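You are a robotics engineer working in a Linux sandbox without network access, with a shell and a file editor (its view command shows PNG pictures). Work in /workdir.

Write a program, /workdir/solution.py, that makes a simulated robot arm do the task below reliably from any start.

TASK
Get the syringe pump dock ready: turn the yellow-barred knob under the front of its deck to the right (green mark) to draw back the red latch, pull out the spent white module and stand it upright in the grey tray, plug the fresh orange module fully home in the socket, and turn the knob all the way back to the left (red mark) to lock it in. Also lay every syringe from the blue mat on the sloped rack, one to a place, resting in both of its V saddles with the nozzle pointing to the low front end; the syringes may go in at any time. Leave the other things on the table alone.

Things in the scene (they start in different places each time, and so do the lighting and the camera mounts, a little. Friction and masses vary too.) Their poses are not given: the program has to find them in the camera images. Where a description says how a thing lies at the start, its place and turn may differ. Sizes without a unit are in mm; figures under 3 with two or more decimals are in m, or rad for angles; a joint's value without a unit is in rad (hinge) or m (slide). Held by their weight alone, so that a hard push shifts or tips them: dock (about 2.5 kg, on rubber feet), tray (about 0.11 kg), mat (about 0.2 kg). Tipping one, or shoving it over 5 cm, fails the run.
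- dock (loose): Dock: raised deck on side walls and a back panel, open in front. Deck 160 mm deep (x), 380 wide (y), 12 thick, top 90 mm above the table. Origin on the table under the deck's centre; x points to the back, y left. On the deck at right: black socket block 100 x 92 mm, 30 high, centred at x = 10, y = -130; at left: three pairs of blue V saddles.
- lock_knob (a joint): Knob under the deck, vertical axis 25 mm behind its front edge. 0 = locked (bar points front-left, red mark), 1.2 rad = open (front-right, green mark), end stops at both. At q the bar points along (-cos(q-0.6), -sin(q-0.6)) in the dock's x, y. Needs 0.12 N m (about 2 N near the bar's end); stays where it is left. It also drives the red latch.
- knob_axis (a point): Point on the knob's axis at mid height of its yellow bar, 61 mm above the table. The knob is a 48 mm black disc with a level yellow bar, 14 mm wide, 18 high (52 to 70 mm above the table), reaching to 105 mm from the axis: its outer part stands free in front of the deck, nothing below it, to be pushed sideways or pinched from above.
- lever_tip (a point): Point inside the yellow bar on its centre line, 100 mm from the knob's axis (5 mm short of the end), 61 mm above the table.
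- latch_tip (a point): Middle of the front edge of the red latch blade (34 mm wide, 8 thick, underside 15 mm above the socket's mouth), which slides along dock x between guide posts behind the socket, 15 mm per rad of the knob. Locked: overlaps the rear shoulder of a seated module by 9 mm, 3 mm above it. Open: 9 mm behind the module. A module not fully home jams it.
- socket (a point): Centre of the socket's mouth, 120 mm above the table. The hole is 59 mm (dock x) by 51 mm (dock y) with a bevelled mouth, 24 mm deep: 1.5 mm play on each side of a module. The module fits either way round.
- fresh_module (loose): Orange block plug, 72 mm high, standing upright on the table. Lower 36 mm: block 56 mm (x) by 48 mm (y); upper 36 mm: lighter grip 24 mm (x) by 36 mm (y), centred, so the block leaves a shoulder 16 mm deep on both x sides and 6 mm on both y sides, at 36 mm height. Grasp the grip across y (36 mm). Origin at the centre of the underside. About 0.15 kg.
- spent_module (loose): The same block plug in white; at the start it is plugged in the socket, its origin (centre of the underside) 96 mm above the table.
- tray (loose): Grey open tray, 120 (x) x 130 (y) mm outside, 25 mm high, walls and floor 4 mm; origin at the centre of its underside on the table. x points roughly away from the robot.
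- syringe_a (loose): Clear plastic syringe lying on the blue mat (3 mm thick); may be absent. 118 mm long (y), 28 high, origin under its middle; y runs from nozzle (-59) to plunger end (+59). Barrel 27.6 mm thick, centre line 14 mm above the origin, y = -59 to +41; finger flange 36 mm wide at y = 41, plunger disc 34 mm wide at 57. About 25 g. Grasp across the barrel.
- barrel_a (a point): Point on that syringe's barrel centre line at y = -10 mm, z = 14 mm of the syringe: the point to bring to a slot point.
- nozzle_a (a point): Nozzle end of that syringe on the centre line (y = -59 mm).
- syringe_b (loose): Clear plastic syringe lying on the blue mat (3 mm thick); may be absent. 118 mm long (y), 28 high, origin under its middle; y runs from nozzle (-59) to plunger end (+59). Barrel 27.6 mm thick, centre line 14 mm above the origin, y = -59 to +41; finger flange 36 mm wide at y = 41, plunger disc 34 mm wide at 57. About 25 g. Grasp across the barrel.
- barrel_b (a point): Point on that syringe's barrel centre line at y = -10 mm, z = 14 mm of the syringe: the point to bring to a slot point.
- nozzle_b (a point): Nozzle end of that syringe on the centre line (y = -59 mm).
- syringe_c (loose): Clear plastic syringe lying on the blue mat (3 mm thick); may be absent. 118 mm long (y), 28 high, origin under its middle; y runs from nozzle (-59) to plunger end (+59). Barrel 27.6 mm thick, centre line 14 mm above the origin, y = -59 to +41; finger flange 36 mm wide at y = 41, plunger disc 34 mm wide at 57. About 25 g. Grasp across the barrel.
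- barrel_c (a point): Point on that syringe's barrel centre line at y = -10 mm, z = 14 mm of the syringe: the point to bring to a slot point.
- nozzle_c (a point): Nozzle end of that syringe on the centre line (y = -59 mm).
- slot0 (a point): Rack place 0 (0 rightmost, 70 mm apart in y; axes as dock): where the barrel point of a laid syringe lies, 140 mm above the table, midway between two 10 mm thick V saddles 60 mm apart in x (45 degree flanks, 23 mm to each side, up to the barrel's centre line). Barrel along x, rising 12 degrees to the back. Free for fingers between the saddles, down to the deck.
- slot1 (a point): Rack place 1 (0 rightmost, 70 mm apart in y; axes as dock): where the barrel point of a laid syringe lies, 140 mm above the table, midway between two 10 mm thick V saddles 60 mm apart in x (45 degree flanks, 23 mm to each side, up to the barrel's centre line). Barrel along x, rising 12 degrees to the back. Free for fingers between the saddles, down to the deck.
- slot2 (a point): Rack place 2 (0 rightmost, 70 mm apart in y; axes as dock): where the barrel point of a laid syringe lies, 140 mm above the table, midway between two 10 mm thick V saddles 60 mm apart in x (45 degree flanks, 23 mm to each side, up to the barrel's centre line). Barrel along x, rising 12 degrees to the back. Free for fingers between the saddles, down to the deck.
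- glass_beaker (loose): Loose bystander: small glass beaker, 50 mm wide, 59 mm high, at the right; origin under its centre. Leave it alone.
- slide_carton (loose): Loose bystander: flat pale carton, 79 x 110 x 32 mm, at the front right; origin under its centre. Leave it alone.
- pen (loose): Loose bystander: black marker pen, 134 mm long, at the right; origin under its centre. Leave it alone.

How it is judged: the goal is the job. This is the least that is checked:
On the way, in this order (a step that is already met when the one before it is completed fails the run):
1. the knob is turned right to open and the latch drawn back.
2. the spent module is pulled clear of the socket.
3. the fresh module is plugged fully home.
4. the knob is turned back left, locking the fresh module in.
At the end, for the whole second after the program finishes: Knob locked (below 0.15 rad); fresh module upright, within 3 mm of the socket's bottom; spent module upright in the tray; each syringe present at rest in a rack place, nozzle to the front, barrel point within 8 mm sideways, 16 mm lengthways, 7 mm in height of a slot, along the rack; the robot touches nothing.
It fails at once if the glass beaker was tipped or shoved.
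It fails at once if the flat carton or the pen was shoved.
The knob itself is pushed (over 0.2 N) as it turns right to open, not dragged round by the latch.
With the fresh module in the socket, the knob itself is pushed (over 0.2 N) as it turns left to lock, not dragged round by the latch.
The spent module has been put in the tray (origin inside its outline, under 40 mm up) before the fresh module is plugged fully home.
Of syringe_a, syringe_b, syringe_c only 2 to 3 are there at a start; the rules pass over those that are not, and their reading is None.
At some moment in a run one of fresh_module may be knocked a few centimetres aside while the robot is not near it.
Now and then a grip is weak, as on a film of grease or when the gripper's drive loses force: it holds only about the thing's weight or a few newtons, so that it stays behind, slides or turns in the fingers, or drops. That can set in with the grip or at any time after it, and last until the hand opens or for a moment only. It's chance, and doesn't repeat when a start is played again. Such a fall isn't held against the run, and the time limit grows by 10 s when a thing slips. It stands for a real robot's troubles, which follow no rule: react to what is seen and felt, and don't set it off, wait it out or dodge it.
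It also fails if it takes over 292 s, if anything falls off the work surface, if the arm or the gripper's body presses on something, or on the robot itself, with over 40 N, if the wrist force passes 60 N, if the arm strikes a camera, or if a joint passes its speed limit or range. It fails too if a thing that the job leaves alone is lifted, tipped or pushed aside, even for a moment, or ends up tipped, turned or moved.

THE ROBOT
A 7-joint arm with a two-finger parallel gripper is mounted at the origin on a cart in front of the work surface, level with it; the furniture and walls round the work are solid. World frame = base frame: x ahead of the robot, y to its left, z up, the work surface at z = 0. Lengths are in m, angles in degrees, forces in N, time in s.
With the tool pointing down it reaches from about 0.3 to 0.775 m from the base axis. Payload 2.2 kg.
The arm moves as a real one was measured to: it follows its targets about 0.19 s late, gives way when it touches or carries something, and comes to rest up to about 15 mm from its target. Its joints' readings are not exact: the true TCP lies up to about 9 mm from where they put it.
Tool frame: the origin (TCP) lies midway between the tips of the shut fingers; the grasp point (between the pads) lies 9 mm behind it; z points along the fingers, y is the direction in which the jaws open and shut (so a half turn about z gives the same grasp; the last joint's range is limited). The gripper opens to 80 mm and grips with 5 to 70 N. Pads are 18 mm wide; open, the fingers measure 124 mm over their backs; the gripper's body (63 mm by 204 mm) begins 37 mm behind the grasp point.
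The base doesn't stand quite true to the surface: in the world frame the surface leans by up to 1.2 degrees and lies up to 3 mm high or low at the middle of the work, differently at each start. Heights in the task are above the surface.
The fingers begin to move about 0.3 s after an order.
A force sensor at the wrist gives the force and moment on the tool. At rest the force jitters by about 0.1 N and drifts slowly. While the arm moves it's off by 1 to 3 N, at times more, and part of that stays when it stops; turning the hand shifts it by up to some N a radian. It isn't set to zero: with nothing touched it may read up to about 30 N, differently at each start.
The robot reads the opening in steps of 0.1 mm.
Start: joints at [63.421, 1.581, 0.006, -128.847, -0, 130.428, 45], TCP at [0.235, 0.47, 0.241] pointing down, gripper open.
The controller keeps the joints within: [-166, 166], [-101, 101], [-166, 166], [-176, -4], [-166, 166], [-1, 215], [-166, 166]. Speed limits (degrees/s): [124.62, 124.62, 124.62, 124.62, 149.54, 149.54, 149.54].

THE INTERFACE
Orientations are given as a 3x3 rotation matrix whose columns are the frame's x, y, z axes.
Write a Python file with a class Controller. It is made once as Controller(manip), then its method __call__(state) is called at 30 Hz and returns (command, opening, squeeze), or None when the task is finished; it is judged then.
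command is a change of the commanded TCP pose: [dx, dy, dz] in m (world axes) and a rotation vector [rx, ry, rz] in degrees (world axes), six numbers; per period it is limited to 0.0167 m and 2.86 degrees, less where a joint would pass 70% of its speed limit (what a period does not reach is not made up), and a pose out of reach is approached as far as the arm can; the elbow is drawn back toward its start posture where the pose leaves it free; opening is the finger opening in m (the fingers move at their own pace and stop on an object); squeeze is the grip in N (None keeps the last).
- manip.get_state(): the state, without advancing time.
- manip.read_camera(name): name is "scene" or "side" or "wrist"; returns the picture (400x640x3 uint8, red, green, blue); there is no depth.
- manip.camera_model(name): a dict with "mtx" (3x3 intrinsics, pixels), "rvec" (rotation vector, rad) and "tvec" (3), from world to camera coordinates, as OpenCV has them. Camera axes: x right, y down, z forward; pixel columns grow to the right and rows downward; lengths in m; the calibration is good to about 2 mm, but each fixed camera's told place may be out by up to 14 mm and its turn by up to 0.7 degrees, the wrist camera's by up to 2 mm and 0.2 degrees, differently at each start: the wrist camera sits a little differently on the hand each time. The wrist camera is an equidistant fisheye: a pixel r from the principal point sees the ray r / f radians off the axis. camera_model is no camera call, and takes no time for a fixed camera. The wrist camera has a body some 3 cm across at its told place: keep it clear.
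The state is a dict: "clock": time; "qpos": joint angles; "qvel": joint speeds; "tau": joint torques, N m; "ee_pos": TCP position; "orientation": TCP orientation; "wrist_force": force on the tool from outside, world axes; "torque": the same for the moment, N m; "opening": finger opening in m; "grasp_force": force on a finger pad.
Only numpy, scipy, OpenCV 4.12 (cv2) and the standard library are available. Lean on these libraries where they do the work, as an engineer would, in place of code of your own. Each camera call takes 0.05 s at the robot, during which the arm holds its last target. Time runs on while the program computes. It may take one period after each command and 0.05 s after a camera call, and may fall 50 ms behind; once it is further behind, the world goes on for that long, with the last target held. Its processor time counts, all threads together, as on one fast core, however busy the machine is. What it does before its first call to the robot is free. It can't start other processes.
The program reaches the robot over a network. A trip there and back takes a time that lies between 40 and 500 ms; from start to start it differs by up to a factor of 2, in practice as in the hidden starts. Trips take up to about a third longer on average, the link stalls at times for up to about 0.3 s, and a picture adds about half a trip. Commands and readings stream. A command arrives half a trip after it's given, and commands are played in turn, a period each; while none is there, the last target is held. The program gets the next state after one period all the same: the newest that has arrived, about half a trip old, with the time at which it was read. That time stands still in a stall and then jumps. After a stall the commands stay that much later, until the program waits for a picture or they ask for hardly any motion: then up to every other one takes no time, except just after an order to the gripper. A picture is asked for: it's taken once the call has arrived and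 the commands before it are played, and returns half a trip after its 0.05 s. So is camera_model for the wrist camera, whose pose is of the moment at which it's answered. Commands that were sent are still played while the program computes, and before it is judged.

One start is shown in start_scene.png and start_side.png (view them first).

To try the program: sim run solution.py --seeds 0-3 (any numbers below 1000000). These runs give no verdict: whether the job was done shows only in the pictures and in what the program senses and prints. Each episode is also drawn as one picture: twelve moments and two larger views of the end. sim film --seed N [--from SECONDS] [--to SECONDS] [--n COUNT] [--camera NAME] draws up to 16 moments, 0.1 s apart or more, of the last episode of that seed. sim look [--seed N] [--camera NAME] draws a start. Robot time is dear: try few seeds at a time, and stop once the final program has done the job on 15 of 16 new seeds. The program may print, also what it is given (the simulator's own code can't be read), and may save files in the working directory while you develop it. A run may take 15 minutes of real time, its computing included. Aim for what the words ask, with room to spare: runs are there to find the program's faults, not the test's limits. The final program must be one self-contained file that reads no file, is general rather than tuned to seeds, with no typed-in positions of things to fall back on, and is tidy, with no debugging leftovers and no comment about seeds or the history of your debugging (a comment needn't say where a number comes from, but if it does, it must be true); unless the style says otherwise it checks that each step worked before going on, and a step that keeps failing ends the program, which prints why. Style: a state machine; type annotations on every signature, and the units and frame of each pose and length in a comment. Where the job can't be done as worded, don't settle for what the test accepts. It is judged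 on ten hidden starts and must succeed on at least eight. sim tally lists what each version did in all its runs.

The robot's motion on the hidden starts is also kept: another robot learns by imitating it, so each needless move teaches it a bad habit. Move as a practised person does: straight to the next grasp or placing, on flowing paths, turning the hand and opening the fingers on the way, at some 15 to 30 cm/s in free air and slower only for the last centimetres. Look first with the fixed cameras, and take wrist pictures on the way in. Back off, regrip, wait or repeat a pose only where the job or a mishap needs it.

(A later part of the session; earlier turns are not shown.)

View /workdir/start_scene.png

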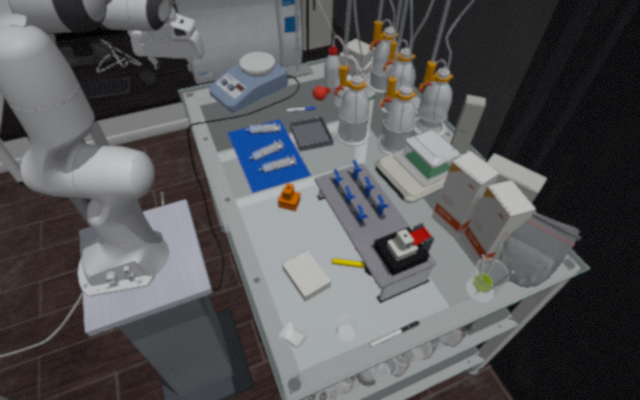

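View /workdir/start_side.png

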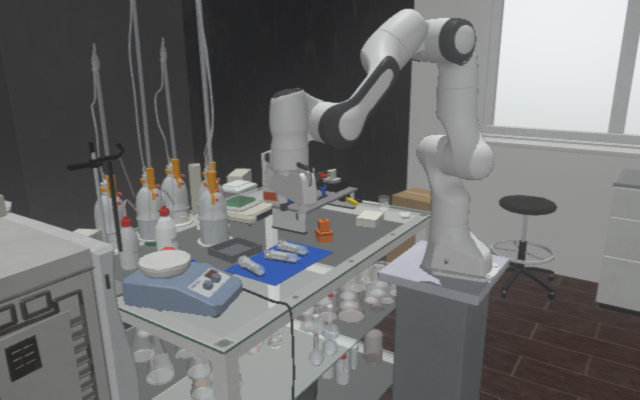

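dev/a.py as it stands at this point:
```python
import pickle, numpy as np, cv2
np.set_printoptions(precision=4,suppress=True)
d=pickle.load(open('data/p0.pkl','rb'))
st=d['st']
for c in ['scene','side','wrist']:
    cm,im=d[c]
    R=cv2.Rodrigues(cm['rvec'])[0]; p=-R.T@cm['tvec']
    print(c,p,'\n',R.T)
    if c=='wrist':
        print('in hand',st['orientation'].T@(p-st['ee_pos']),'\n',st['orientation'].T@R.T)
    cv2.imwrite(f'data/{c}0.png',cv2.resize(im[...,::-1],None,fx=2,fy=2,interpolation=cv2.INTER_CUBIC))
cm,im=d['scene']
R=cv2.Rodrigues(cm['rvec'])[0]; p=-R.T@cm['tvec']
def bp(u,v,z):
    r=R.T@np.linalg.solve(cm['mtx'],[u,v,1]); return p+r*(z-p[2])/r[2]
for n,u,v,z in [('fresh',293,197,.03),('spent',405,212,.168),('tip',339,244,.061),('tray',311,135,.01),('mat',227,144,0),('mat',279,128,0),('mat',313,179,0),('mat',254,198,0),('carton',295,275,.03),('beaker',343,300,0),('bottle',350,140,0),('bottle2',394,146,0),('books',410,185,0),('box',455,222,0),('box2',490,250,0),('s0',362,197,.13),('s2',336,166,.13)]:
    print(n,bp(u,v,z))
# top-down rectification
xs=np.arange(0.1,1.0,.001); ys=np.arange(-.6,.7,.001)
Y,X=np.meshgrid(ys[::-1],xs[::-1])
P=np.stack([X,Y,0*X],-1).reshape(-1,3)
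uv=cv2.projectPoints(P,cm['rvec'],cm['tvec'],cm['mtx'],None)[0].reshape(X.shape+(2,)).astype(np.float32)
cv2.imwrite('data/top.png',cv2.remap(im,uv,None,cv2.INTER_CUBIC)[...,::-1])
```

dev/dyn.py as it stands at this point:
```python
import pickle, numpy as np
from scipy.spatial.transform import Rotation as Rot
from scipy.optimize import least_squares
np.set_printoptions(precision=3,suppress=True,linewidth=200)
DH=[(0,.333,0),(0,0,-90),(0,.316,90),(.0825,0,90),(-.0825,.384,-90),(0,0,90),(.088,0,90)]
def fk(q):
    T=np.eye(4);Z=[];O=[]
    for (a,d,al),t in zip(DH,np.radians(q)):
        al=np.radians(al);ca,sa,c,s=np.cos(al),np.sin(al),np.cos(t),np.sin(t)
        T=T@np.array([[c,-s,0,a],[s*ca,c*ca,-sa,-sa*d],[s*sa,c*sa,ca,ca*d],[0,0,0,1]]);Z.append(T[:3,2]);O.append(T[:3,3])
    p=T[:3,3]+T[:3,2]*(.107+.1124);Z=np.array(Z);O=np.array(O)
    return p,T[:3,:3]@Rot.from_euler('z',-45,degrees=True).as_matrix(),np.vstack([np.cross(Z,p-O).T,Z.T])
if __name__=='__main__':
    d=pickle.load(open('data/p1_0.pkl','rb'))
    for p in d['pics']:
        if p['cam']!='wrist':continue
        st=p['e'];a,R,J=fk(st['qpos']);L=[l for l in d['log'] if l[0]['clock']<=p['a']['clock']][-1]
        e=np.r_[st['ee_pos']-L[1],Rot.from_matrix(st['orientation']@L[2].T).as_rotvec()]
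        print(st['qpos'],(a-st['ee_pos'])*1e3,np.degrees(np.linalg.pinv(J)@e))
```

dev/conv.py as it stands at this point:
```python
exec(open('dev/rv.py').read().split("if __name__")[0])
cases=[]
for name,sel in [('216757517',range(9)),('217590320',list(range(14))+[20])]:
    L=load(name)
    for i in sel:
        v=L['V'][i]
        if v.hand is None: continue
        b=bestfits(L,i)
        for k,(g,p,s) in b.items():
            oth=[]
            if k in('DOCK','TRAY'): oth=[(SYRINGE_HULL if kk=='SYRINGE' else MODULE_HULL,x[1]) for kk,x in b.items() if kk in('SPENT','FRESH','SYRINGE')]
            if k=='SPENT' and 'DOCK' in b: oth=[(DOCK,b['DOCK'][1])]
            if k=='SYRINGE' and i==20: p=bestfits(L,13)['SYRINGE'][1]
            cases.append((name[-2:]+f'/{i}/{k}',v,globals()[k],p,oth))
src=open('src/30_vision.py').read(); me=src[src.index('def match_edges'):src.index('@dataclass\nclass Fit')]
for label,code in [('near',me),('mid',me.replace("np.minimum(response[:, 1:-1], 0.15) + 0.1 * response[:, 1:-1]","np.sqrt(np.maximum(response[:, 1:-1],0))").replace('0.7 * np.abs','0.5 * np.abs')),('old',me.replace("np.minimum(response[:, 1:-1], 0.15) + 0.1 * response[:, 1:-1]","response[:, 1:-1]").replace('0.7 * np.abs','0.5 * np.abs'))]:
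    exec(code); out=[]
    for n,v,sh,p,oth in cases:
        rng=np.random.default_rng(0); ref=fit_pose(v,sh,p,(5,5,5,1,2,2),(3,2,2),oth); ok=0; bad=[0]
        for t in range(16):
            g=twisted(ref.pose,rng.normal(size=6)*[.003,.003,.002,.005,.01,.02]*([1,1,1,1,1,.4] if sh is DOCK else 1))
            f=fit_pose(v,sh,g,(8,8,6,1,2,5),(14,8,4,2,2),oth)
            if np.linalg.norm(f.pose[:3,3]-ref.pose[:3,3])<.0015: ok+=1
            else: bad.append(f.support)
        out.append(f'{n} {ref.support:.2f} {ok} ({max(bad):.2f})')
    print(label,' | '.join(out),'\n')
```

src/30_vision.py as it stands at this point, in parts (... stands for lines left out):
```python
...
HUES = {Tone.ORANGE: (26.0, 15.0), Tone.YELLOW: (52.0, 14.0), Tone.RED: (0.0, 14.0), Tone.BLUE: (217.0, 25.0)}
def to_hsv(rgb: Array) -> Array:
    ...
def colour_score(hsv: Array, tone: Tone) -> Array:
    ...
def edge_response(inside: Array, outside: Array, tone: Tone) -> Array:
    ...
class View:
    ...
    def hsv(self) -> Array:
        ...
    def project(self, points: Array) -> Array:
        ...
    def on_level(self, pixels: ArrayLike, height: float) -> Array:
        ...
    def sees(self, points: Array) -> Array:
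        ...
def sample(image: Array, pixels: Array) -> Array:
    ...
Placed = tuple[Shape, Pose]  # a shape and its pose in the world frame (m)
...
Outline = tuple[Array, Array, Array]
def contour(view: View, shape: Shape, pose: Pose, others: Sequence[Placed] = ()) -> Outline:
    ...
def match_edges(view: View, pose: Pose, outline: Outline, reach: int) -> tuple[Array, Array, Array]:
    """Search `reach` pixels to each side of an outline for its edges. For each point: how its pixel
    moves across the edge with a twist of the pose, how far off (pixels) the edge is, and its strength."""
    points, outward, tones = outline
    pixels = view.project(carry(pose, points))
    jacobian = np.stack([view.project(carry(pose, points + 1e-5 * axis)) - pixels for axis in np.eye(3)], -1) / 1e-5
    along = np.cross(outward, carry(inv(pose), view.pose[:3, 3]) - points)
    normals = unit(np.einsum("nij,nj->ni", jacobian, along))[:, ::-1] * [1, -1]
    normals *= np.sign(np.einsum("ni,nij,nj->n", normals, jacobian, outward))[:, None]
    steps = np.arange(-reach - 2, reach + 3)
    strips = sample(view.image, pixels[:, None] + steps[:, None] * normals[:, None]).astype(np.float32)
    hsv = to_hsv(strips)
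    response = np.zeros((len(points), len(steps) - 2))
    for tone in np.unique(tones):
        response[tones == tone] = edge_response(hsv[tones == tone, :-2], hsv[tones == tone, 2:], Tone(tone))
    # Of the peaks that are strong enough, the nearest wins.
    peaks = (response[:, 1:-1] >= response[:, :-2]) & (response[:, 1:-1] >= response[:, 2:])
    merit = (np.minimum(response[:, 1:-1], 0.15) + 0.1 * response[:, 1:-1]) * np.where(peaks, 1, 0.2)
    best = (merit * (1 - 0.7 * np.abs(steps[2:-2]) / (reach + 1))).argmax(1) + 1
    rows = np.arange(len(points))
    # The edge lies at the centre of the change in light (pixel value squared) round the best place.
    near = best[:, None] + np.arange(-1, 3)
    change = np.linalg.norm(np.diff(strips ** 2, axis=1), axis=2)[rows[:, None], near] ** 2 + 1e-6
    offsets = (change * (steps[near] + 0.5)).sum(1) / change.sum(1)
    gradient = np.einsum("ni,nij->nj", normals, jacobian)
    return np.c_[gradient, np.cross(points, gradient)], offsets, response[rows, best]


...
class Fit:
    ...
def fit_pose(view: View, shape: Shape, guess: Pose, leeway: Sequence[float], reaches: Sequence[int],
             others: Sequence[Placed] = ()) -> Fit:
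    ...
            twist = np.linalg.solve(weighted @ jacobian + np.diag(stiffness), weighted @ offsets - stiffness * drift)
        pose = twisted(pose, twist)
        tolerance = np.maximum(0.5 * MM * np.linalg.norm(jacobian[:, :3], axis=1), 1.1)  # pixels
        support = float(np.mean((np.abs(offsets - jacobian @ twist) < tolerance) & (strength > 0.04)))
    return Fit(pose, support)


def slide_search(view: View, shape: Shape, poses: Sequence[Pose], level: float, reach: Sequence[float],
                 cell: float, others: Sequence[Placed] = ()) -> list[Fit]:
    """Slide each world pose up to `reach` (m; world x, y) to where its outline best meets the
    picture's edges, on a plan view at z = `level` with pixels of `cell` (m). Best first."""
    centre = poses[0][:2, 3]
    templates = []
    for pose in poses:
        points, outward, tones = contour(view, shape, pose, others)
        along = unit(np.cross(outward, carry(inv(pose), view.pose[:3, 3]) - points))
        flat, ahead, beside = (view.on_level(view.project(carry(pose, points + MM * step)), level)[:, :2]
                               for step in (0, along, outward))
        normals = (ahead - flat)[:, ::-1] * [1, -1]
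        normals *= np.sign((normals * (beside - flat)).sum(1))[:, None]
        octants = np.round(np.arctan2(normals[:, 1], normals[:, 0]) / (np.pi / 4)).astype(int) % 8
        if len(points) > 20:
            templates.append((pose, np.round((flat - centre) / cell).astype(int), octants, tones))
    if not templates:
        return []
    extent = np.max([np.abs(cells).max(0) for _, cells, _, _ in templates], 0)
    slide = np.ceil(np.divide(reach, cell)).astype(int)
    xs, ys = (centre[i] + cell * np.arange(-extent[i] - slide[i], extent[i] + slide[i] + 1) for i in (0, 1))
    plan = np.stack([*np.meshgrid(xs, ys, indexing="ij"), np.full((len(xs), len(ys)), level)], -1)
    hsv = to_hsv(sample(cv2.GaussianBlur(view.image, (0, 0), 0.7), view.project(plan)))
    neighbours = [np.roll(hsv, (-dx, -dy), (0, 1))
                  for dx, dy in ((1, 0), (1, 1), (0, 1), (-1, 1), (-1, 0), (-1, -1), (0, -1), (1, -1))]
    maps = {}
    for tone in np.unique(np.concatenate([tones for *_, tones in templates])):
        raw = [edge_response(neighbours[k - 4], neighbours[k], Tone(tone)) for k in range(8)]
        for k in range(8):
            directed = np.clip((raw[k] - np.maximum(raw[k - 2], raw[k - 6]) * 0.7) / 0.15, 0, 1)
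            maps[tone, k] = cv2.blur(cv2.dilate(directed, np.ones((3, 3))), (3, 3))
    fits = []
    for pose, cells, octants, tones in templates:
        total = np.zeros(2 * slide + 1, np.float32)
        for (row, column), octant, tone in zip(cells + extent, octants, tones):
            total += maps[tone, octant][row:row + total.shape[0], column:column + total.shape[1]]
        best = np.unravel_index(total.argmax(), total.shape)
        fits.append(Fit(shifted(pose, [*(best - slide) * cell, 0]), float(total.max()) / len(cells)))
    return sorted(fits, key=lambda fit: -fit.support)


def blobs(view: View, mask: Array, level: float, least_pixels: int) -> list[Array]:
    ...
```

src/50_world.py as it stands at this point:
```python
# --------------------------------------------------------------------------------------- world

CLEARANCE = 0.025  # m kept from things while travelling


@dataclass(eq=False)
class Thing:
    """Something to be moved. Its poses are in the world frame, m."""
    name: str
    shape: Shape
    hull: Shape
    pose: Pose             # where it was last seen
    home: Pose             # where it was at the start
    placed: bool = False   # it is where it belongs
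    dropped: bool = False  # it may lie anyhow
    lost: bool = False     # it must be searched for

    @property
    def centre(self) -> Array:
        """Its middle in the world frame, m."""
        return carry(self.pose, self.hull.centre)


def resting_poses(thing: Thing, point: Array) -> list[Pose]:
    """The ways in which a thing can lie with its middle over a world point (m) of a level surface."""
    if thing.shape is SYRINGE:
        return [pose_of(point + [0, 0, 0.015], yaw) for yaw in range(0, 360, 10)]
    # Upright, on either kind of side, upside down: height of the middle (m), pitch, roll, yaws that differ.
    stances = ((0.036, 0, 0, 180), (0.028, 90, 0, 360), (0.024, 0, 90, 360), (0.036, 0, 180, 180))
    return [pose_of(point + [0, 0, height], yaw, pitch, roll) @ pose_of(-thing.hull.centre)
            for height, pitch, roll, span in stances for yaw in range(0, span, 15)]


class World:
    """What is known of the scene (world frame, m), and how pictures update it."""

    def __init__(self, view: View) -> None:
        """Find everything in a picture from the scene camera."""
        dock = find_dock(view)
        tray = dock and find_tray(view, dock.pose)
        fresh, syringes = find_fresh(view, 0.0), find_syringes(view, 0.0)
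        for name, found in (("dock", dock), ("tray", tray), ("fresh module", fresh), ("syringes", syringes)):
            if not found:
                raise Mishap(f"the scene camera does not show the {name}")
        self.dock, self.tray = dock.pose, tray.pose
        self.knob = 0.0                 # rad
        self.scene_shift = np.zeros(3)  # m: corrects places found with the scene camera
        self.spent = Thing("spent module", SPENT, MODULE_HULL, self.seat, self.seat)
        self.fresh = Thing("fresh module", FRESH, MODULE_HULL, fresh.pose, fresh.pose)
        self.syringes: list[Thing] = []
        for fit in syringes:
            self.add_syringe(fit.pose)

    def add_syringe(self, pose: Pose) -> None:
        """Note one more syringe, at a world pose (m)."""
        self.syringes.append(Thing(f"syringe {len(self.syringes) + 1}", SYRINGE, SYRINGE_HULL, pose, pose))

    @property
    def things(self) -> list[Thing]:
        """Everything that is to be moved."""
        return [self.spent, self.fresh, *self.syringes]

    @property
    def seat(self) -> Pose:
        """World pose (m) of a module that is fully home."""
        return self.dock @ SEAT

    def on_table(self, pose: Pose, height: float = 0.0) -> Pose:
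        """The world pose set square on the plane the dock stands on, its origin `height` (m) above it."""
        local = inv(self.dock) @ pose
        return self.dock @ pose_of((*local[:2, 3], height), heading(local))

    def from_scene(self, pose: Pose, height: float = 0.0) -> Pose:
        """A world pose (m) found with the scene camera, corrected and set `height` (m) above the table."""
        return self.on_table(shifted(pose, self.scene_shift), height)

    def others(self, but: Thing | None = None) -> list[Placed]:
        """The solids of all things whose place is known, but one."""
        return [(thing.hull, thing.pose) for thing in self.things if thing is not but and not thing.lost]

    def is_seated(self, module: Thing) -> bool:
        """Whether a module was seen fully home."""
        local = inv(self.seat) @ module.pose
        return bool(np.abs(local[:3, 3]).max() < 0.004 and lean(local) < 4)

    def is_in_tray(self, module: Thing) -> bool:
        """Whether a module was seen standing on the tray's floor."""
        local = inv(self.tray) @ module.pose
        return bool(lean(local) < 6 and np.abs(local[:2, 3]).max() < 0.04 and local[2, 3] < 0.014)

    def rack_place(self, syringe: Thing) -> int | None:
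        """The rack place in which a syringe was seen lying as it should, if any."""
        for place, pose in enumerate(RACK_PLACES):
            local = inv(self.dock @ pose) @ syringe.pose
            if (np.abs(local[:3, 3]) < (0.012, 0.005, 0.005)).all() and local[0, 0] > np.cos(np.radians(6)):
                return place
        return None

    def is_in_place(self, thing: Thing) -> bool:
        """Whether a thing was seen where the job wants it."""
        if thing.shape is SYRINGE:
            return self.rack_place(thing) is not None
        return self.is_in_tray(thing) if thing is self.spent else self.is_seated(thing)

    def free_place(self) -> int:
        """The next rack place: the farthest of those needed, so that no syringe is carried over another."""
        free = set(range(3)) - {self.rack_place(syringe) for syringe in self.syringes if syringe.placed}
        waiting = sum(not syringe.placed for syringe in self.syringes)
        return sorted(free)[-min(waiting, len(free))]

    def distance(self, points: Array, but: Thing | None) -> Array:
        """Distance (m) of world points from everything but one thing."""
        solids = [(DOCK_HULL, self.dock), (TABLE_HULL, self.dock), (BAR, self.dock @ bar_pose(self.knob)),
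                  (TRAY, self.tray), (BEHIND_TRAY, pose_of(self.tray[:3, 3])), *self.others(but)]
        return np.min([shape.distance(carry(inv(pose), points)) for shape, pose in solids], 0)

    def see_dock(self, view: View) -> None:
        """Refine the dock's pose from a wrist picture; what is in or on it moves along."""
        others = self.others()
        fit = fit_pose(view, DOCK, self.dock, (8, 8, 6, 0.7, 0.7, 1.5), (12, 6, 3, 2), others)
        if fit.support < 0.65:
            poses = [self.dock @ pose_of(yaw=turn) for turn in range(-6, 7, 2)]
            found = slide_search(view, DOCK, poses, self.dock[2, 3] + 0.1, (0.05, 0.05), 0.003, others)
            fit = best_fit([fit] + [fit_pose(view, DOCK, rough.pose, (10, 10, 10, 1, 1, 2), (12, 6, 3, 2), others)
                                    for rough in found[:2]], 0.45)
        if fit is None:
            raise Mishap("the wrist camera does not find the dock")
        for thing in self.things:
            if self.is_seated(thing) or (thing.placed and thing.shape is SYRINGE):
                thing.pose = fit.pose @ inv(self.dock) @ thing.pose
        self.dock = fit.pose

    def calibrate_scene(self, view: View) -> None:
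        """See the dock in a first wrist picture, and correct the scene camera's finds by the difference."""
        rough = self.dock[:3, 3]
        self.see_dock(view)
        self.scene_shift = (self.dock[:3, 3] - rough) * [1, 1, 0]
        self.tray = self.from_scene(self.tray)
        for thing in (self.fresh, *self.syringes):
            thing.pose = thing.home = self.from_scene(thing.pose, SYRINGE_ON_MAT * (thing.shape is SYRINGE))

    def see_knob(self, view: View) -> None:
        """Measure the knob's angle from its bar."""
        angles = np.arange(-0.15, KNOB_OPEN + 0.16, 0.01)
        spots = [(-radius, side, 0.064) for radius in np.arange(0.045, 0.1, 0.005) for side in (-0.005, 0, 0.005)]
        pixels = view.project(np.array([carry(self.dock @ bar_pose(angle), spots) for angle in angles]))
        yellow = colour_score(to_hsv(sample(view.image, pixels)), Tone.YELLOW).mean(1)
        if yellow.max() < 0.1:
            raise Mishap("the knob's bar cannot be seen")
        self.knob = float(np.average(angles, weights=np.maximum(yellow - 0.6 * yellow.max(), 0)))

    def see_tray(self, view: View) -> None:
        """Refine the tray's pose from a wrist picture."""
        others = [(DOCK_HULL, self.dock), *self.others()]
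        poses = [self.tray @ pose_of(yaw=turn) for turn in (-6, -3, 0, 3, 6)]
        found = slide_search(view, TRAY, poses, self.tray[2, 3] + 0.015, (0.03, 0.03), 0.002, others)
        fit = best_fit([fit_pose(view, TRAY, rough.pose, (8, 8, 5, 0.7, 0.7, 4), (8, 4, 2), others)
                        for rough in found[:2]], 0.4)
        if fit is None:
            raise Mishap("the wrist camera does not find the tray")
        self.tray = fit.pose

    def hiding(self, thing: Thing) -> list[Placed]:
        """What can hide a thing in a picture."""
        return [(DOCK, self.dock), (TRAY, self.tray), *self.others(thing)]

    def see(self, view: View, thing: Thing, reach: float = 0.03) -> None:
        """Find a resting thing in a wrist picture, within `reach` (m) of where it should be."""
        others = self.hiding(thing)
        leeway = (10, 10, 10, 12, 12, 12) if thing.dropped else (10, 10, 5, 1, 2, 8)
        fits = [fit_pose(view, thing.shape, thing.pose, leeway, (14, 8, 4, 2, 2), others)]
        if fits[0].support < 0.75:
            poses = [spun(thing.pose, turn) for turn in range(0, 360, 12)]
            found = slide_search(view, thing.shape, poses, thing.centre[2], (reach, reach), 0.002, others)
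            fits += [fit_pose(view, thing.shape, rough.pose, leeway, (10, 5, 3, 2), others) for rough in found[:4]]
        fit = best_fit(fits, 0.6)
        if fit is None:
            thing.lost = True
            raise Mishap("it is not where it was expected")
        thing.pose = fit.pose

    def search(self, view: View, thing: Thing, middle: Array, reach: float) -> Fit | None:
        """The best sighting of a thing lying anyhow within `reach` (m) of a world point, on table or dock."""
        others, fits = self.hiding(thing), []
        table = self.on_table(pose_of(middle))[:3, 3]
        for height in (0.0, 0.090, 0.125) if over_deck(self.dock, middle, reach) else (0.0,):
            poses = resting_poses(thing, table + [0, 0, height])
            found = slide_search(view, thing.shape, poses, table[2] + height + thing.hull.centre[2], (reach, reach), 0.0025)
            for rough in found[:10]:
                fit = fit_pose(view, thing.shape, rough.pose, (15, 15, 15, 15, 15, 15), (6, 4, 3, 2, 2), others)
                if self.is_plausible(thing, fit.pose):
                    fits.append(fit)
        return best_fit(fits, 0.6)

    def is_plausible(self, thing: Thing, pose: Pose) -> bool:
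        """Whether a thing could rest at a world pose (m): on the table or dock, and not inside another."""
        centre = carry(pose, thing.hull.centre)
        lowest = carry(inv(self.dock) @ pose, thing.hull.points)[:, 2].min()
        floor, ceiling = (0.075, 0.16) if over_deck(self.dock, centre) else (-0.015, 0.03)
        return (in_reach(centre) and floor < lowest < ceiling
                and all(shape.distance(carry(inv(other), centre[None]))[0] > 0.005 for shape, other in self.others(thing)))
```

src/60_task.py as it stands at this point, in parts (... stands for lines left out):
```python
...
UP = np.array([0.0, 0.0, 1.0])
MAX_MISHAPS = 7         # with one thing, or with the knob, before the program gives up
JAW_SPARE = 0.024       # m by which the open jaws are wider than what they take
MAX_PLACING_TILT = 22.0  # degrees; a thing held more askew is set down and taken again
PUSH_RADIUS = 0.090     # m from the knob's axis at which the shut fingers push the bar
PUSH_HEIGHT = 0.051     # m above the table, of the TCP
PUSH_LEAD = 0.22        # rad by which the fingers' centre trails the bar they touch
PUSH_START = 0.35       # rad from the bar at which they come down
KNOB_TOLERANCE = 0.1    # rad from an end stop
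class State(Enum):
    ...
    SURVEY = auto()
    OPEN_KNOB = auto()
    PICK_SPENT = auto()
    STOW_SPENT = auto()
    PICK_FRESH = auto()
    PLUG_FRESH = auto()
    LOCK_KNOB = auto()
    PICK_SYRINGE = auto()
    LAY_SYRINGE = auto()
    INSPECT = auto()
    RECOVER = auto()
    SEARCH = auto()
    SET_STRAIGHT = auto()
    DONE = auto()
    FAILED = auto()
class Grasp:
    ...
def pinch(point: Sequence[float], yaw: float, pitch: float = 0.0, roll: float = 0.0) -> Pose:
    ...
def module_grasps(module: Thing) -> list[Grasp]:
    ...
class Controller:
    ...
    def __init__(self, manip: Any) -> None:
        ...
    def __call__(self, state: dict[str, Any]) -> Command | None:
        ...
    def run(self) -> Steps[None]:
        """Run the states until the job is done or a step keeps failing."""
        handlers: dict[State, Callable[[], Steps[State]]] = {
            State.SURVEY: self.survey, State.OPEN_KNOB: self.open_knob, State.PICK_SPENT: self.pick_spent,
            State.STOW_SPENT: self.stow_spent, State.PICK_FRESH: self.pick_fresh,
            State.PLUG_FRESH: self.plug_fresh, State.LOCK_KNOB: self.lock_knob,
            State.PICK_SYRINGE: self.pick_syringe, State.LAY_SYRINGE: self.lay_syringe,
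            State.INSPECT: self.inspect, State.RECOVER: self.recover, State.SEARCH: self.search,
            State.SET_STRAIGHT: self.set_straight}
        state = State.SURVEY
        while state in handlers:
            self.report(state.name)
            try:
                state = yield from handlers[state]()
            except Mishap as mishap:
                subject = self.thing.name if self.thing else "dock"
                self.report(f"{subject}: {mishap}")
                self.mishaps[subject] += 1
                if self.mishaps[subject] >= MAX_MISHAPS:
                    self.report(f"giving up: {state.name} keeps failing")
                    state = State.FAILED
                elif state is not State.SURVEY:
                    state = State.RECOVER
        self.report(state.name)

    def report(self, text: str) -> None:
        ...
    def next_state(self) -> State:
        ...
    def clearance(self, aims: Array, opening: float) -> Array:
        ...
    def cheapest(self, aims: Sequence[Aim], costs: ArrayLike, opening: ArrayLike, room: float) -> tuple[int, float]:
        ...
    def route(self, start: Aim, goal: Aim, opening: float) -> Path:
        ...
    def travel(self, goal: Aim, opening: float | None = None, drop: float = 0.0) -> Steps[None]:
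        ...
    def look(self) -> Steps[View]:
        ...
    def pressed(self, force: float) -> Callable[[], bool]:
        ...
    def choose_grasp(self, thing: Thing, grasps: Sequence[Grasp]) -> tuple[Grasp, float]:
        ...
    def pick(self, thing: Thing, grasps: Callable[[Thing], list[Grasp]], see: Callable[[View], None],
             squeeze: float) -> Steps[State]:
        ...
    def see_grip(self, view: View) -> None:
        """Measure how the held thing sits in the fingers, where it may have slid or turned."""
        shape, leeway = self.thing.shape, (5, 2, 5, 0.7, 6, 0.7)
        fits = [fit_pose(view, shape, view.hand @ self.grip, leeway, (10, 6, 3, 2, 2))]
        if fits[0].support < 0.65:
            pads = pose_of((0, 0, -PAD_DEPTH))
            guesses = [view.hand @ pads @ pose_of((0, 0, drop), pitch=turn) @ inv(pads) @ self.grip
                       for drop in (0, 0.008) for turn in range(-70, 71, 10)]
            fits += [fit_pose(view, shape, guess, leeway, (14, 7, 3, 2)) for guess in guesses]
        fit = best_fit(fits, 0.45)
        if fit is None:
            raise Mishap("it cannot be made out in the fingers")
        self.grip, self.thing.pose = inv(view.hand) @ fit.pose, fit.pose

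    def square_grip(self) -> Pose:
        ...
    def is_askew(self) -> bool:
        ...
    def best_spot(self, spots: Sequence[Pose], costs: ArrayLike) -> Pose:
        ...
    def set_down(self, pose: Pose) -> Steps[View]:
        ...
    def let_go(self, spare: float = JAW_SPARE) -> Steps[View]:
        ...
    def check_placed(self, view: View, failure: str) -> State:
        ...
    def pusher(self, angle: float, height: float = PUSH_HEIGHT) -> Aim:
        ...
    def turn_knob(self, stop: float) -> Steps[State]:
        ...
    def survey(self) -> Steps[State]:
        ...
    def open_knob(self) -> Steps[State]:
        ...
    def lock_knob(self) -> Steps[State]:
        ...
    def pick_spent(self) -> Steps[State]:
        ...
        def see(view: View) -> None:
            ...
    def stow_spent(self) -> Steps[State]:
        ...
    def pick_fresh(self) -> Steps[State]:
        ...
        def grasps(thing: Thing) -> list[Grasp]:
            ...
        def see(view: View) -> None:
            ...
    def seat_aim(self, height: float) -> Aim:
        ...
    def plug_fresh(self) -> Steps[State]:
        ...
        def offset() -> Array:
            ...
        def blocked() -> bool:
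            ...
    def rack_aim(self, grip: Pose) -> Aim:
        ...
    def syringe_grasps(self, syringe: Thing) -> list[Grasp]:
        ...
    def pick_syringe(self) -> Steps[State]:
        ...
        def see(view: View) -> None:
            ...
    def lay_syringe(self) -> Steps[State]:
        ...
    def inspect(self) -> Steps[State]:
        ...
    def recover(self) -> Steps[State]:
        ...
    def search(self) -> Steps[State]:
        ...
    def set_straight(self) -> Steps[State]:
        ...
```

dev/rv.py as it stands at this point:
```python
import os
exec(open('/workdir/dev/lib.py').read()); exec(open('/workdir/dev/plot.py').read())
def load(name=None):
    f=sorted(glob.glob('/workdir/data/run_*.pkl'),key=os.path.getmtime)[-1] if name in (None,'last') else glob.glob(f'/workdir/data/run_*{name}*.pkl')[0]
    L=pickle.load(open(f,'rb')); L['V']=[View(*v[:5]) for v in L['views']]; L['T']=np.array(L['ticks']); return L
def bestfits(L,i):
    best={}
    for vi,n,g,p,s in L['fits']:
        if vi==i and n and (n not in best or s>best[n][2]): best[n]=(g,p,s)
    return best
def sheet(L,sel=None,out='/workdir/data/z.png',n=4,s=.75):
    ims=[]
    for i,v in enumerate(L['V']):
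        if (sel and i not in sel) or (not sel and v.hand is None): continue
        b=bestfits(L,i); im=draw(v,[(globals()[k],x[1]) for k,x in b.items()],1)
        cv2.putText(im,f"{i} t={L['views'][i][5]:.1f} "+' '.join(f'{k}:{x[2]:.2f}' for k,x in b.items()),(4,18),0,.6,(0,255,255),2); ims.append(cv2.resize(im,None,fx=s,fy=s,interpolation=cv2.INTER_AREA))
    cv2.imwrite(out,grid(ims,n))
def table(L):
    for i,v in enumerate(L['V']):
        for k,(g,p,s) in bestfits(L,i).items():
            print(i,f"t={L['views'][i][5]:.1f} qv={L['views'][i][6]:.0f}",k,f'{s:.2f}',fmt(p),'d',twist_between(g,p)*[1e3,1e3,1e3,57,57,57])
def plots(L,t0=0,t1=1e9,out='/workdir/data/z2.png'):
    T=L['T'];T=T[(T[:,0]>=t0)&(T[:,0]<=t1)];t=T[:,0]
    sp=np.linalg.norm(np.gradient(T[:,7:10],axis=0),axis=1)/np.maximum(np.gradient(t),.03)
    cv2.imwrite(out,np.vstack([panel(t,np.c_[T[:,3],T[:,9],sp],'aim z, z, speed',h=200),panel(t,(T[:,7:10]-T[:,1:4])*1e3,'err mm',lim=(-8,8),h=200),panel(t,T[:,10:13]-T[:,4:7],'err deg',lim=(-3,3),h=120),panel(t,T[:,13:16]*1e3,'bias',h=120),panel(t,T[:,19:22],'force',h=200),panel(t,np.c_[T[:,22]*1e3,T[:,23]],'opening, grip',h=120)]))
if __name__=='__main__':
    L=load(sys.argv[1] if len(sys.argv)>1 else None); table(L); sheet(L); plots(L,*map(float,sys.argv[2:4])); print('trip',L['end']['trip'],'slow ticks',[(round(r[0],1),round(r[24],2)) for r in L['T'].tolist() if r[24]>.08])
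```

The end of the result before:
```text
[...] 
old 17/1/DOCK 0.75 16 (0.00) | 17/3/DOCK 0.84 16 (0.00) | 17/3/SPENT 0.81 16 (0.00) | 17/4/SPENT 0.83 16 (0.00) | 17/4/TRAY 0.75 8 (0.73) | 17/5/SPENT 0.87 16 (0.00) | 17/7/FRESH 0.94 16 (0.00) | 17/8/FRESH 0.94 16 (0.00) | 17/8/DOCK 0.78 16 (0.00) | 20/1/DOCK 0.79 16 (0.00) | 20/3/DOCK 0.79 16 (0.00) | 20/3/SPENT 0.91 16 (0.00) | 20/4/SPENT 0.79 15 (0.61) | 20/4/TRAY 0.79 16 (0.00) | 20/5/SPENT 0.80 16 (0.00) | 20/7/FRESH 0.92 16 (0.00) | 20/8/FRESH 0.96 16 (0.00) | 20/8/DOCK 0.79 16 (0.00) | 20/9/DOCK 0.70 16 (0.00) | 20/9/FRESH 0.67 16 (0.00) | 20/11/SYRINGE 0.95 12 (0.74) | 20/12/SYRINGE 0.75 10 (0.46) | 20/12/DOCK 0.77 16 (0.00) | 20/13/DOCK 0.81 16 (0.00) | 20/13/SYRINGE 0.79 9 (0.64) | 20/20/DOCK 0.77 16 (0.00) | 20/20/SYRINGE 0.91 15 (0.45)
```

```bash
cd /workdir; python3 - <<'E'
exec(open('dev/edit.py').read())
sub('src/30_vision.py',[
("    # Of the peaks that are strong enough, the nearest wins.\n",""),
("(np.minimum(response[:, 1:-1], 0.15) + 0.1 * response[:, 1:-1]) * np.where(peaks, 1, 0.2)","np.sqrt(np.maximum(response[:, 1:-1], 0)) * np.where(peaks, 1, 0.2)"),("0.7 * np.abs(steps[2:-2])","0.5 * np.abs(steps[2:-2])"),
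("def slide_search(",'''def fit_near(view: View, shape: Shape, guess: Pose, leeway: Sequence[float], others: Sequence[Placed] = ()) -> Fit:
    """Like fit_pose, from a guess that is some mm out. A syringe's parallel rims are easily taken
    for each other, so it is also tried shifted along its barrel."""
    fits = [fit_pose(view, shape, guess, leeway, (14, 8, 4, 2, 2), others)]
    if shape is SYRINGE:
        starts = [guess @ pose_of((shift * MM, 0, 0)) for shift in (0, -2.5, 2.5)]
        starts += [fits[0].pose @ pose_of((shift * MM, 0, 0)) for shift in (-6, -3, 3, 6)]
        for start in starts:
            if max(fit.support for fit in fits) < 0.88:
                fits.append(fit_pose(view, shape, start, leeway, (7, 4, 2, 2), others))
    return max(fits, key=lambda fit: fit.support)


def slide_search('''),
])
sub('src/50_world.py',[
("fits = [fit_pose(view, thing.shape, thing.pose, leeway, (14, 8, 4, 2, 2), others)]\n        if fits[0].support < 0.75:","fits = [fit_near(view, thing.shape, thing.pose, leeway, others)]\n        if fits[0].support < 0.7:"),
("        fit = best_fit(fits, 0.6)\n        if fit is None:\n            thing.lost","        # What is found where it was expected needs less evidence.\n        fit = best_fit(fits, 0.65) or best_fit(fits[:1], 0.5)\n        if fit is None:\n            thing.lost"),
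("                if self.is_plausible(thing, fit.pose):\n                    fits.append(fit)\n","""                if self.is_plausible(thing, fit.pose):
                    shown, whole = (len(contour(view, thing.shape, fit.pose, cover)[0]) for cover in (others, ()))
                    fits.append(Fit(fit.pose, fit.support * min(1.0, shown / (0.75 * whole + 1))))
"""),
])
sub('src/60_task.py',[("fits = [fit_pose(view, shape, view.hand @ self.grip, leeway, (10, 6, 3, 2, 2))]\n        if fits[0].support < 0.65:","fits = [fit_near(view, shape, view.hand @ self.grip, leeway)]\n        if fits[0].support < 0.6:"),
("            fits += [fit_pose(view, shape, guess, leeway, (14, 7, 3, 2)) for guess in guesses]\n","            rough = sorted((fit_pose(view, shape, guess, leeway, (14, 7, 3)) for guess in guesses), key=lambda fit: -fit.support)\n            fits += [fit_near(view, shape, fit.pose, leeway) for fit in rough[:3]]\n")])
s=open('dev/conv.py').read()
s=s[:s.index("src=open")]+"for label in [0]:\n    out=[]\n"+s[s.index("    for n,v,sh"):].replace("fit_pose(v,sh,g,(8,8,6,1,2,5),(14,8,4,2,2),oth)","fit_near(v,sh,g,(8,8,6,1,2,5),oth)").replace("for n,v,sh,p,oth in cases","for n,v,sh,p,oth in [c for c in cases if c[2] is SYRINGE]")
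open('dev/conv.py','w').write(s)
E
python3 dev/conv.py
cat > dev/kin.py <<'E'
"""Kinematic stand-in: perfect tracking, no vision. Checks plans, clearances and joint limits."""
exec(open('/workdir/dev/lib.py').read())
sys.path.insert(0,'/workdir/dev'); import dyn
PV=probe_views(0); SC,WR=PV[0],PV[2]
Q0=np.array([63.421,1.581,0.006,-128.847,0,130.428,45]); LO=np.array([-166,-101,-166,-176,-166,-1,-166]);HI=np.array([166,101,166,-4,166,215,166]);VM=np.array([124.62]*4+[149.54]*3)
class Fake:
    def __init__(s,seed):
        s.img=cv2.imread(f'/workdir/data/looks/scene_{seed}.png')[...,::-1].copy(); s.q=Q0.copy(); s.t=0; s.H=WR.hand.copy(); s.T=s.H.copy(); s.op=.08; s.F=np.zeros(3)
    def get_state(s): return dict(clock=s.t,qpos=s.q,qvel=np.zeros(7),ee_pos=s.H[:3,3].copy(),orientation=s.H[:3,:3].copy(),wrist_force=s.F,torque=np.zeros(3),opening=s.op)
    def camera_model(s,n):
        v=SC if n=='scene' else WR; T=inv(v.pose); return dict(mtx=v.matrix,rvec=cv2.Rodrigues(T[:3,:3])[0].ravel(),tvec=T[:3,3])
    def read_camera(s,n): s.t+=.18; return s.img
World.see_dock=lambda s,v:None; World.see_tray=lambda s,v:None; World.see=lambda s,v,t,r=0:None
World.calibrate_scene=lambda s,v:None
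def _knob(s,v): s.knob=getattr(s,'true_knob',0)
World.see_knob=_knob; Controller.see_grip=lambda s,v:None
_cg=Controller.choose_grasp
def cg(s,t,g):
    r=_cg(s,t,g); s.width=r[0].width; return r
Controller.choose_grasp=cg
_fs=find_syringes
def simulate(seed,hook=None,verbose=False):
    m=Fake(seed); c=Controller(m); rows=[]; msgs=[]; st={}
    def rep(t):
        msgs.append((m.t,t)); st['s']=t
        if t=='OPEN_KNOB': c.world.true_knob=1.2
        if t=='LOCK_KNOB': c.world.true_knob=0
        if t=='INSPECT': m.img=m.img*0
    c.report=rep; c.width=0; hist=deque(maxlen=8)
    while m.t<200:
        t0=time.process_time(); r=c(m.get_state()); dt=time.process_time()-t0
        if r is None: break
        d,op,_=r; m.T[:3,3]+=d[:3]; m.T[:3,:3]=Rotation.from_rotvec(d[3:],degrees=True).as_matrix()@m.T[:3,:3]; hist.append((m.T.copy(),op)); m.H=hist[0][0].copy(); op=hist[0][1]; m.F=np.zeros(3); m.t+=1/30
        floor=c.width if (st['s'].startswith('PICK') or c.grip is not None) and m.op>=c.width-1e-6 and not st.get('drop') else 0
        m.op=max(floor,m.op+np.clip(op-m.op,-.0033,.0033))
        if c.grip is not None and st['s']!='LAY_SYRINGE':
            P=m.H@c.grip; low=carry(P,c.thing.hull.points)[:,2].min(); f=.096 if over_deck(c.world.dock,P[:3,3]) else .004 if np.linalg.norm(P[:2,3]-c.world.tray[:2,3])<.05 else 0
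            if low<f-.001: m.H[2,3]+=f-.001-low; m.F=np.array([0,0,700*(f-.001-low)])
        q=m.q.copy()
        for _ in range(3):
            p,R,J=dyn.fk(q); e=np.r_[m.H[:3,3]-p,Rotation.from_matrix(m.H[:3,:3]@R.T).as_rotvec()]; Ji=np.linalg.pinv(J); q=q+np.degrees(Ji@e)
        q=q+(np.eye(7)-Ji@J)@((Q0-q)*[0,1,1,1,0,0,0])*.03
        cl=c.clearance(aim_for(m.H)[None],m.op)[0] if int(m.t*30)%3==0 else 1
        rows.append((len(msgs)-1,m.H[2,3],cl,np.minimum(q-LO,HI-q).min(),np.minimum(q-LO,HI-q).argmin()+1,(np.abs(q-m.q)*30/VM).max(),dt,*c.arm.aim[3:])); m.q=q
        if hook: hook(m,c,st)
    R=np.array(rows); out=[]
    for i,(t,n) in enumerate(msgs[:-1]):
        r=R[R[:,0]==i]
        if len(r): out.append((n,msgs[i+1][0]-t,r[:,1].max(),r[:,2].min(),r[:,3].min(),int(r[r[:,3].argmin(),4]),r[:,5].max(),r[:,6].max(),*r[-1,7:]))
        else: out.append((n,0,0,1,99,0,0,0,0,0,0))
    if verbose:
        for o in out: print('  %-14s %4.1fs top %.3f clear %.3f lim %.0f(j%d) v %.2f cpu %.2f  ypr %.0f %.0f %.0f'%o)
    return out,msgs[-1],c
if __name__=='__main__':
    for seed in map(int,sys.argv[1:]):
        out,end,c=simulate(seed,verbose=len(sys.argv)<4)
        print(seed,'%.0f'%end[0],end[1],'top',' '.join('%d'%(o[2]*1e3) for o in out[3:]),'| clr',' '.join('%d'%(o[3]*1e3) for o in out[1:]),'| lim %.0f v %.2f'%(min(o[4] for o in out),max(o[6] for o in out)),'| tilt',[(int(o[9]),int(o[10])) for o in out if o[0][:4]=='PICK' and abs(o[9])+abs(o[10])>4],'tray yaw %.0f'%out[3][8])
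E
export OMP_NUM_THREADS=1 OPENBLAS_NUM_THREADS=1; python3 dev/kin.py 1; for k in 0 1 2 3; do python3 dev/kin.py $(seq $((k*10)) $((k*10+9))) > data/kin$k.txt 2>&1 & done; wait; cat data/kin?.txt
```

```text
0 20/11/SYRINGE 0.95 16 (0.00) | 20/12/SYRINGE 0.74 8 (0.68) | 20/13/SYRINGE 0.79 15 (0.56) | 20/20/SYRINGE 0.92 16 (0.00) 

  SURVEY          4.0s top 0.242 clear 0.040 lim 17(j4) v 0.31 cpu 0.50  ypr 7 0 0
  OPEN_KNOB       3.7s top 0.170 clear 0.000 lim 39(j4) v 0.24 cpu 0.01  ypr 7 0 0
  PICK_SPENT      3.7s top 0.209 clear 0.001 lim 50(j4) v 0.33 cpu 0.02  ypr 7 0 0
  STOW_SPENT      7.2s top 0.250 clear -0.015 lim 42(j4) v 0.27 cpu 0.16  ypr 186 -0 -0
  PICK_FRESH      4.1s top 0.116 clear 0.010 lim 21(j4) v 0.42 cpu 0.07  ypr 168 -0 -0
  PLUG_FRESH      7.9s top 0.318 clear -0.015 lim 21(j4) v 0.37 cpu 0.04  ypr 7 0 0
  LOCK_KNOB       4.5s top 0.193 clear 0.000 lim 40(j4) v 0.20 cpu 0.01  ypr 7 0 0
  PICK_SYRINGE    4.9s top 0.125 clear 0.001 lim 22(j4) v 0.37 cpu 0.04  ypr -17 -0 0
  LAY_SYRINGE     4.7s top 0.198 clear -0.006 lim 31(j4) v 0.43 cpu 0.01  ypr 7 -12 0
  PICK_SYRINGE    4.4s top 0.180 clear 0.004 lim 23(j4) v 0.55 cpu 0.03  ypr -41 0 0
  LAY_SYRINGE     4.3s top 0.184 clear -0.006 lim 23(j4) v 0.57 cpu 0.01  ypr 7 -12 0
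  INSPECT         1.6s top 0.225 clear 0.004 lim 36(j4) v 0.20 cpu 0.01  ypr 7 -12 0
1 55 DONE top 249 116 318 192 125 198 180 183 224 | clr 0 0 -14 10 -14 0 0 -5 3 -5 3 | lim 17 v 0.57 | tilt [] tray yaw 186
0 54 DONE top 228 119 239 196 102 183 180 183 225 | clr 0 0 -14 9 -14 0 0 -5 3 -5 3 | lim 24 v 0.51 | tilt [] tray yaw 176
1 55 DONE top 249 116 318 192 125 198 180 183 224 | clr 0 0 -14 10 -14 0 0 -5 3 -5 3 | lim 17 v 0.57 | tilt [] tray yaw 186
2 70 DONE top 227 119 258 196 102 197 200 183 201 183 224 | clr -1 0 -14 9 -14 0 0 -5 3 -5 3 -5 3 | lim 21 v 0.43 | tilt [] tray yaw 186
3 55 DONE top 249 177 234 192 102 197 200 182 223 | clr 0 0 -14 -10 -14 -1 0 -5 3 -5 3 | lim 17 v 0.60 | tilt [] tray yaw 187
4 56 DONE top 228 115 318 192 125 183 180 183 224 | clr 0 0 -14 10 -14 0 0 -5 3 -5 3 | lim 17 v 0.61 | tilt [] tray yaw 179
5 64 DONE top 228 181 239 196 102 197 179 182 179 197 223 | clr 0 0 -14 -18 -15 0 0 -5 3 -5 3 -5 3 | lim 15 v 0.61 | tilt [] tray yaw 175
6 56 DONE top 227 117 238 196 102 197 179 182 223 | clr 0 0 -14 10 -14 -1 0 -5 3 -5 3 | lim 20 v 0.42 | tilt [] tray yaw 184
7 55 DONE top 228 135 259 195 102 182 179 182 223 | clr 0 0 -14 3 -14 0 0 -5 3 -5 3 | lim 15 v 0.62 | tilt [(-14, 0)] tray yaw 178
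8 55 DONE top 206 135 239 195 124 182 179 182 223 | clr 0 0 -14 3 -14 0 0 -5 3 -5 3 | lim 18 v 0.65 | tilt [(14, 0)] tray yaw 175
9 67 DONE top 207 115 235 192 102 198 180 198 201 184 225 | clr -1 0 -14 10 -14 -1 0 -5 3 -5 3 -5 3 | lim 24 v 0.47 | tilt [] tray yaw 176
10 68 DONE top 206 137 239 195 102 199 202 198 180 184 225 | clr -1 0 -14 -1 -14 -1 0 -5 -2 -5 3 -5 3 | lim 18 v 0.67 | tilt [(14, 0)] tray yaw 172
11 65 DONE top 228 126 236 210 102 197 179 182 179 182 223 | clr 0 0 -14 -6 -14 -1 0 -5 3 -5 3 -5 3 | lim 17 v 0.72 | tilt [(30, 0)] tray yaw 181
12 63 DONE top 228 119 239 196 102 183 180 183 180 198 224 | clr 0 0 -14 10 -14 0 0 -5 3 -5 3 -5 3 | lim 21 v 0.42 | tilt [] tray yaw 177
13 56 DONE top 207 134 235 192 102 183 180 184 225 | clr -1 0 -14 10 -14 0 0 -5 3 -5 3 | lim 24 v 0.58 | tilt [] tray yaw 178
14 66 DONE top 206 204 258 196 102 197 179 199 202 182 223 | clr 0 0 -14 -15 -14 0 0 -5 3 -5 4 -5 3 | lim 21 v 0.43 | tilt [(0, 12)] tray yaw 174
15 68 DONE top 228 119 239 196 102 183 180 183 180 183 224 | clr -1 0 -14 9 -14 -1 0 -5 3 -5 3 -5 3 | lim 20 v 0.42 | tilt [] tray yaw 181
16 56 DONE top 228 136 300 196 102 182 179 183 225 | clr -1 0 -14 10 -14 -1 0 -5 3 -5 4 | lim 21 v 0.41 | tilt [(0, -12)] tray yaw 180
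17 63 DONE top 227 137 238 196 125 197 179 197 179 183 224 | clr -1 0 -14 10 -14 -1 0 -5 3 -5 3 -5 3 | lim 20 v 0.40 | tilt [] tray yaw 179
18 57 DONE top 228 152 235 191 102 181 178 181 222 | clr 0 0 -14 -6 -14 0 0 -5 3 -5 3 | lim 20 v 0.47 | tilt [(-14, 0)] tray yaw 184
19 54 DONE top 207 129 280 214 102 181 178 181 222 | clr -1 0 -14 -6 -14 0 0 -5 3 -5 3 | lim 24 v 0.79 | tilt [(30, 0)] tray yaw 174
20 54 DONE top 207 138 258 196 102 183 180 183 224 | clr 0 0 -14 10 -14 0 0 -5 3 -5 3 | lim 20 v 0.40 | tilt [] tray yaw 173
21 66 DONE top 227 117 258 196 102 197 179 182 179 182 223 | clr 0 0 -14 9 -14 0 0 -5 3 -5 3 -5 3 | lim 22 v 0.46 | tilt [] tray yaw 187
22 70 DONE top 227 134 234 192 102 182 200 183 200 198 224 | clr -1 0 -14 10 -14 0 0 -5 3 -5 3 -5 3 | lim 20 v 0.46 | tilt [] tray yaw 178
23 64 DONE top 227 134 235 192 102 197 180 183 180 198 224 | clr 0 0 -14 9 -14 0 0 -5 3 -5 3 -5 3 | lim 24 v 0.43 | tilt [] tray yaw 186
24 55 DONE top 207 118 239 196 102 183 180 183 224 | clr 0 0 -14 10 -14 -1 0 -5 3 -5 3 | lim 19 v 0.52 | tilt [] tray yaw 187
25 56 DONE top 228 154 318 192 102 181 178 181 222 | clr -1 0 -14 10 -14 0 0 -5 3 -5 3 | lim 17 v 0.46 | tilt [] tray yaw 179
26 65 DONE top 228 119 239 196 102 198 180 183 180 184 225 | clr 0 0 -14 10 -14 0 0 -5 3 -5 3 -5 3 | lim 22 v 0.64 | tilt [] tray yaw 181
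27 58 DONE top 228 119 258 196 125 198 201 183 224 | clr 0 0 -14 7 -14 -1 0 -5 3 -5 3 | lim 20 v 0.38 | tilt [] tray yaw 177
28 66 DONE top 206 135 279 195 102 182 179 182 179 182 224 | clr 0 0 -14 7 -14 0 0 -5 3 -5 3 -5 3 | lim 22 v 0.61 | tilt [(14, 0)] tray yaw 181
29 67 DONE top 227 133 234 192 102 182 200 182 179 182 223 | clr 0 0 -14 10 -14 0 0 -5 3 -5 3 -5 3 | lim 21 v 0.48 | tilt [] tray yaw 186
30 63 DONE top 227 138 238 196 102 197 180 198 180 184 225 | clr -1 0 -14 10 -14 0 0 -5 3 -5 3 -5 3 | lim 22 v 0.41 | tilt [] tray yaw 181
31 67 DONE top 206 133 318 192 102 184 201 182 179 182 223 | clr 0 0 -14 8 -14 0 0 -5 4 -5 3 -5 3 | lim 17 v 0.64 | tilt [(0, 12)] tray yaw 174
32 58 DONE top 227 156 235 192 125 183 180 198 224 | clr 0 0 -14 5 -14 0 0 -5 3 -5 3 | lim 16 v 0.62 | tilt [] tray yaw 176
33 66 DONE top 207 138 301 196 102 183 180 183 180 281 224 | clr -1 0 -14 10 -14 0 0 -5 3 -5 3 -5 3 | lim 24 v 0.47 | tilt [] tray yaw 173
34 66 DONE top 207 113 235 192 102 214 177 182 179 181 222 | clr 0 0 -14 10 -14 -1 0 -5 7 -5 3 -5 3 | lim 22 v 0.42 | tilt [] tray yaw 173
35 66 DONE top 228 119 259 196 102 183 180 183 180 184 225 | clr 0 0 -14 10 -14 0 0 -5 3 -5 3 -5 3 | lim 23 v 0.56 | tilt [] tray yaw 183
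36 57 DONE top 228 138 239 196 102 183 180 183 224 | clr -1 0 -14 10 -14 0 0 -5 3 -5 3 | lim 19 v 0.67 | tilt [] tray yaw 172
37 66 DONE top 228 116 239 196 102 197 179 196 179 181 222 | clr 0 0 -14 10 -14 0 0 -5 3 -5 3 -5 3 | lim 12 v 0.65 | tilt [] tray yaw 176
38 59 DONE top 227 134 234 192 124 182 180 183 224 | clr 0 0 -14 -4 -14 -1 0 -5 3 -5 3 | lim 18 v 0.64 | tilt [] tray yaw 176
39 55 DONE top 206 133 235 192 102 197 179 182 223 | clr 0 0 -14 10 -14 0 0 -5 3 -5 3 | lim 23 v 0.46 | tilt [] tray yaw 180
```

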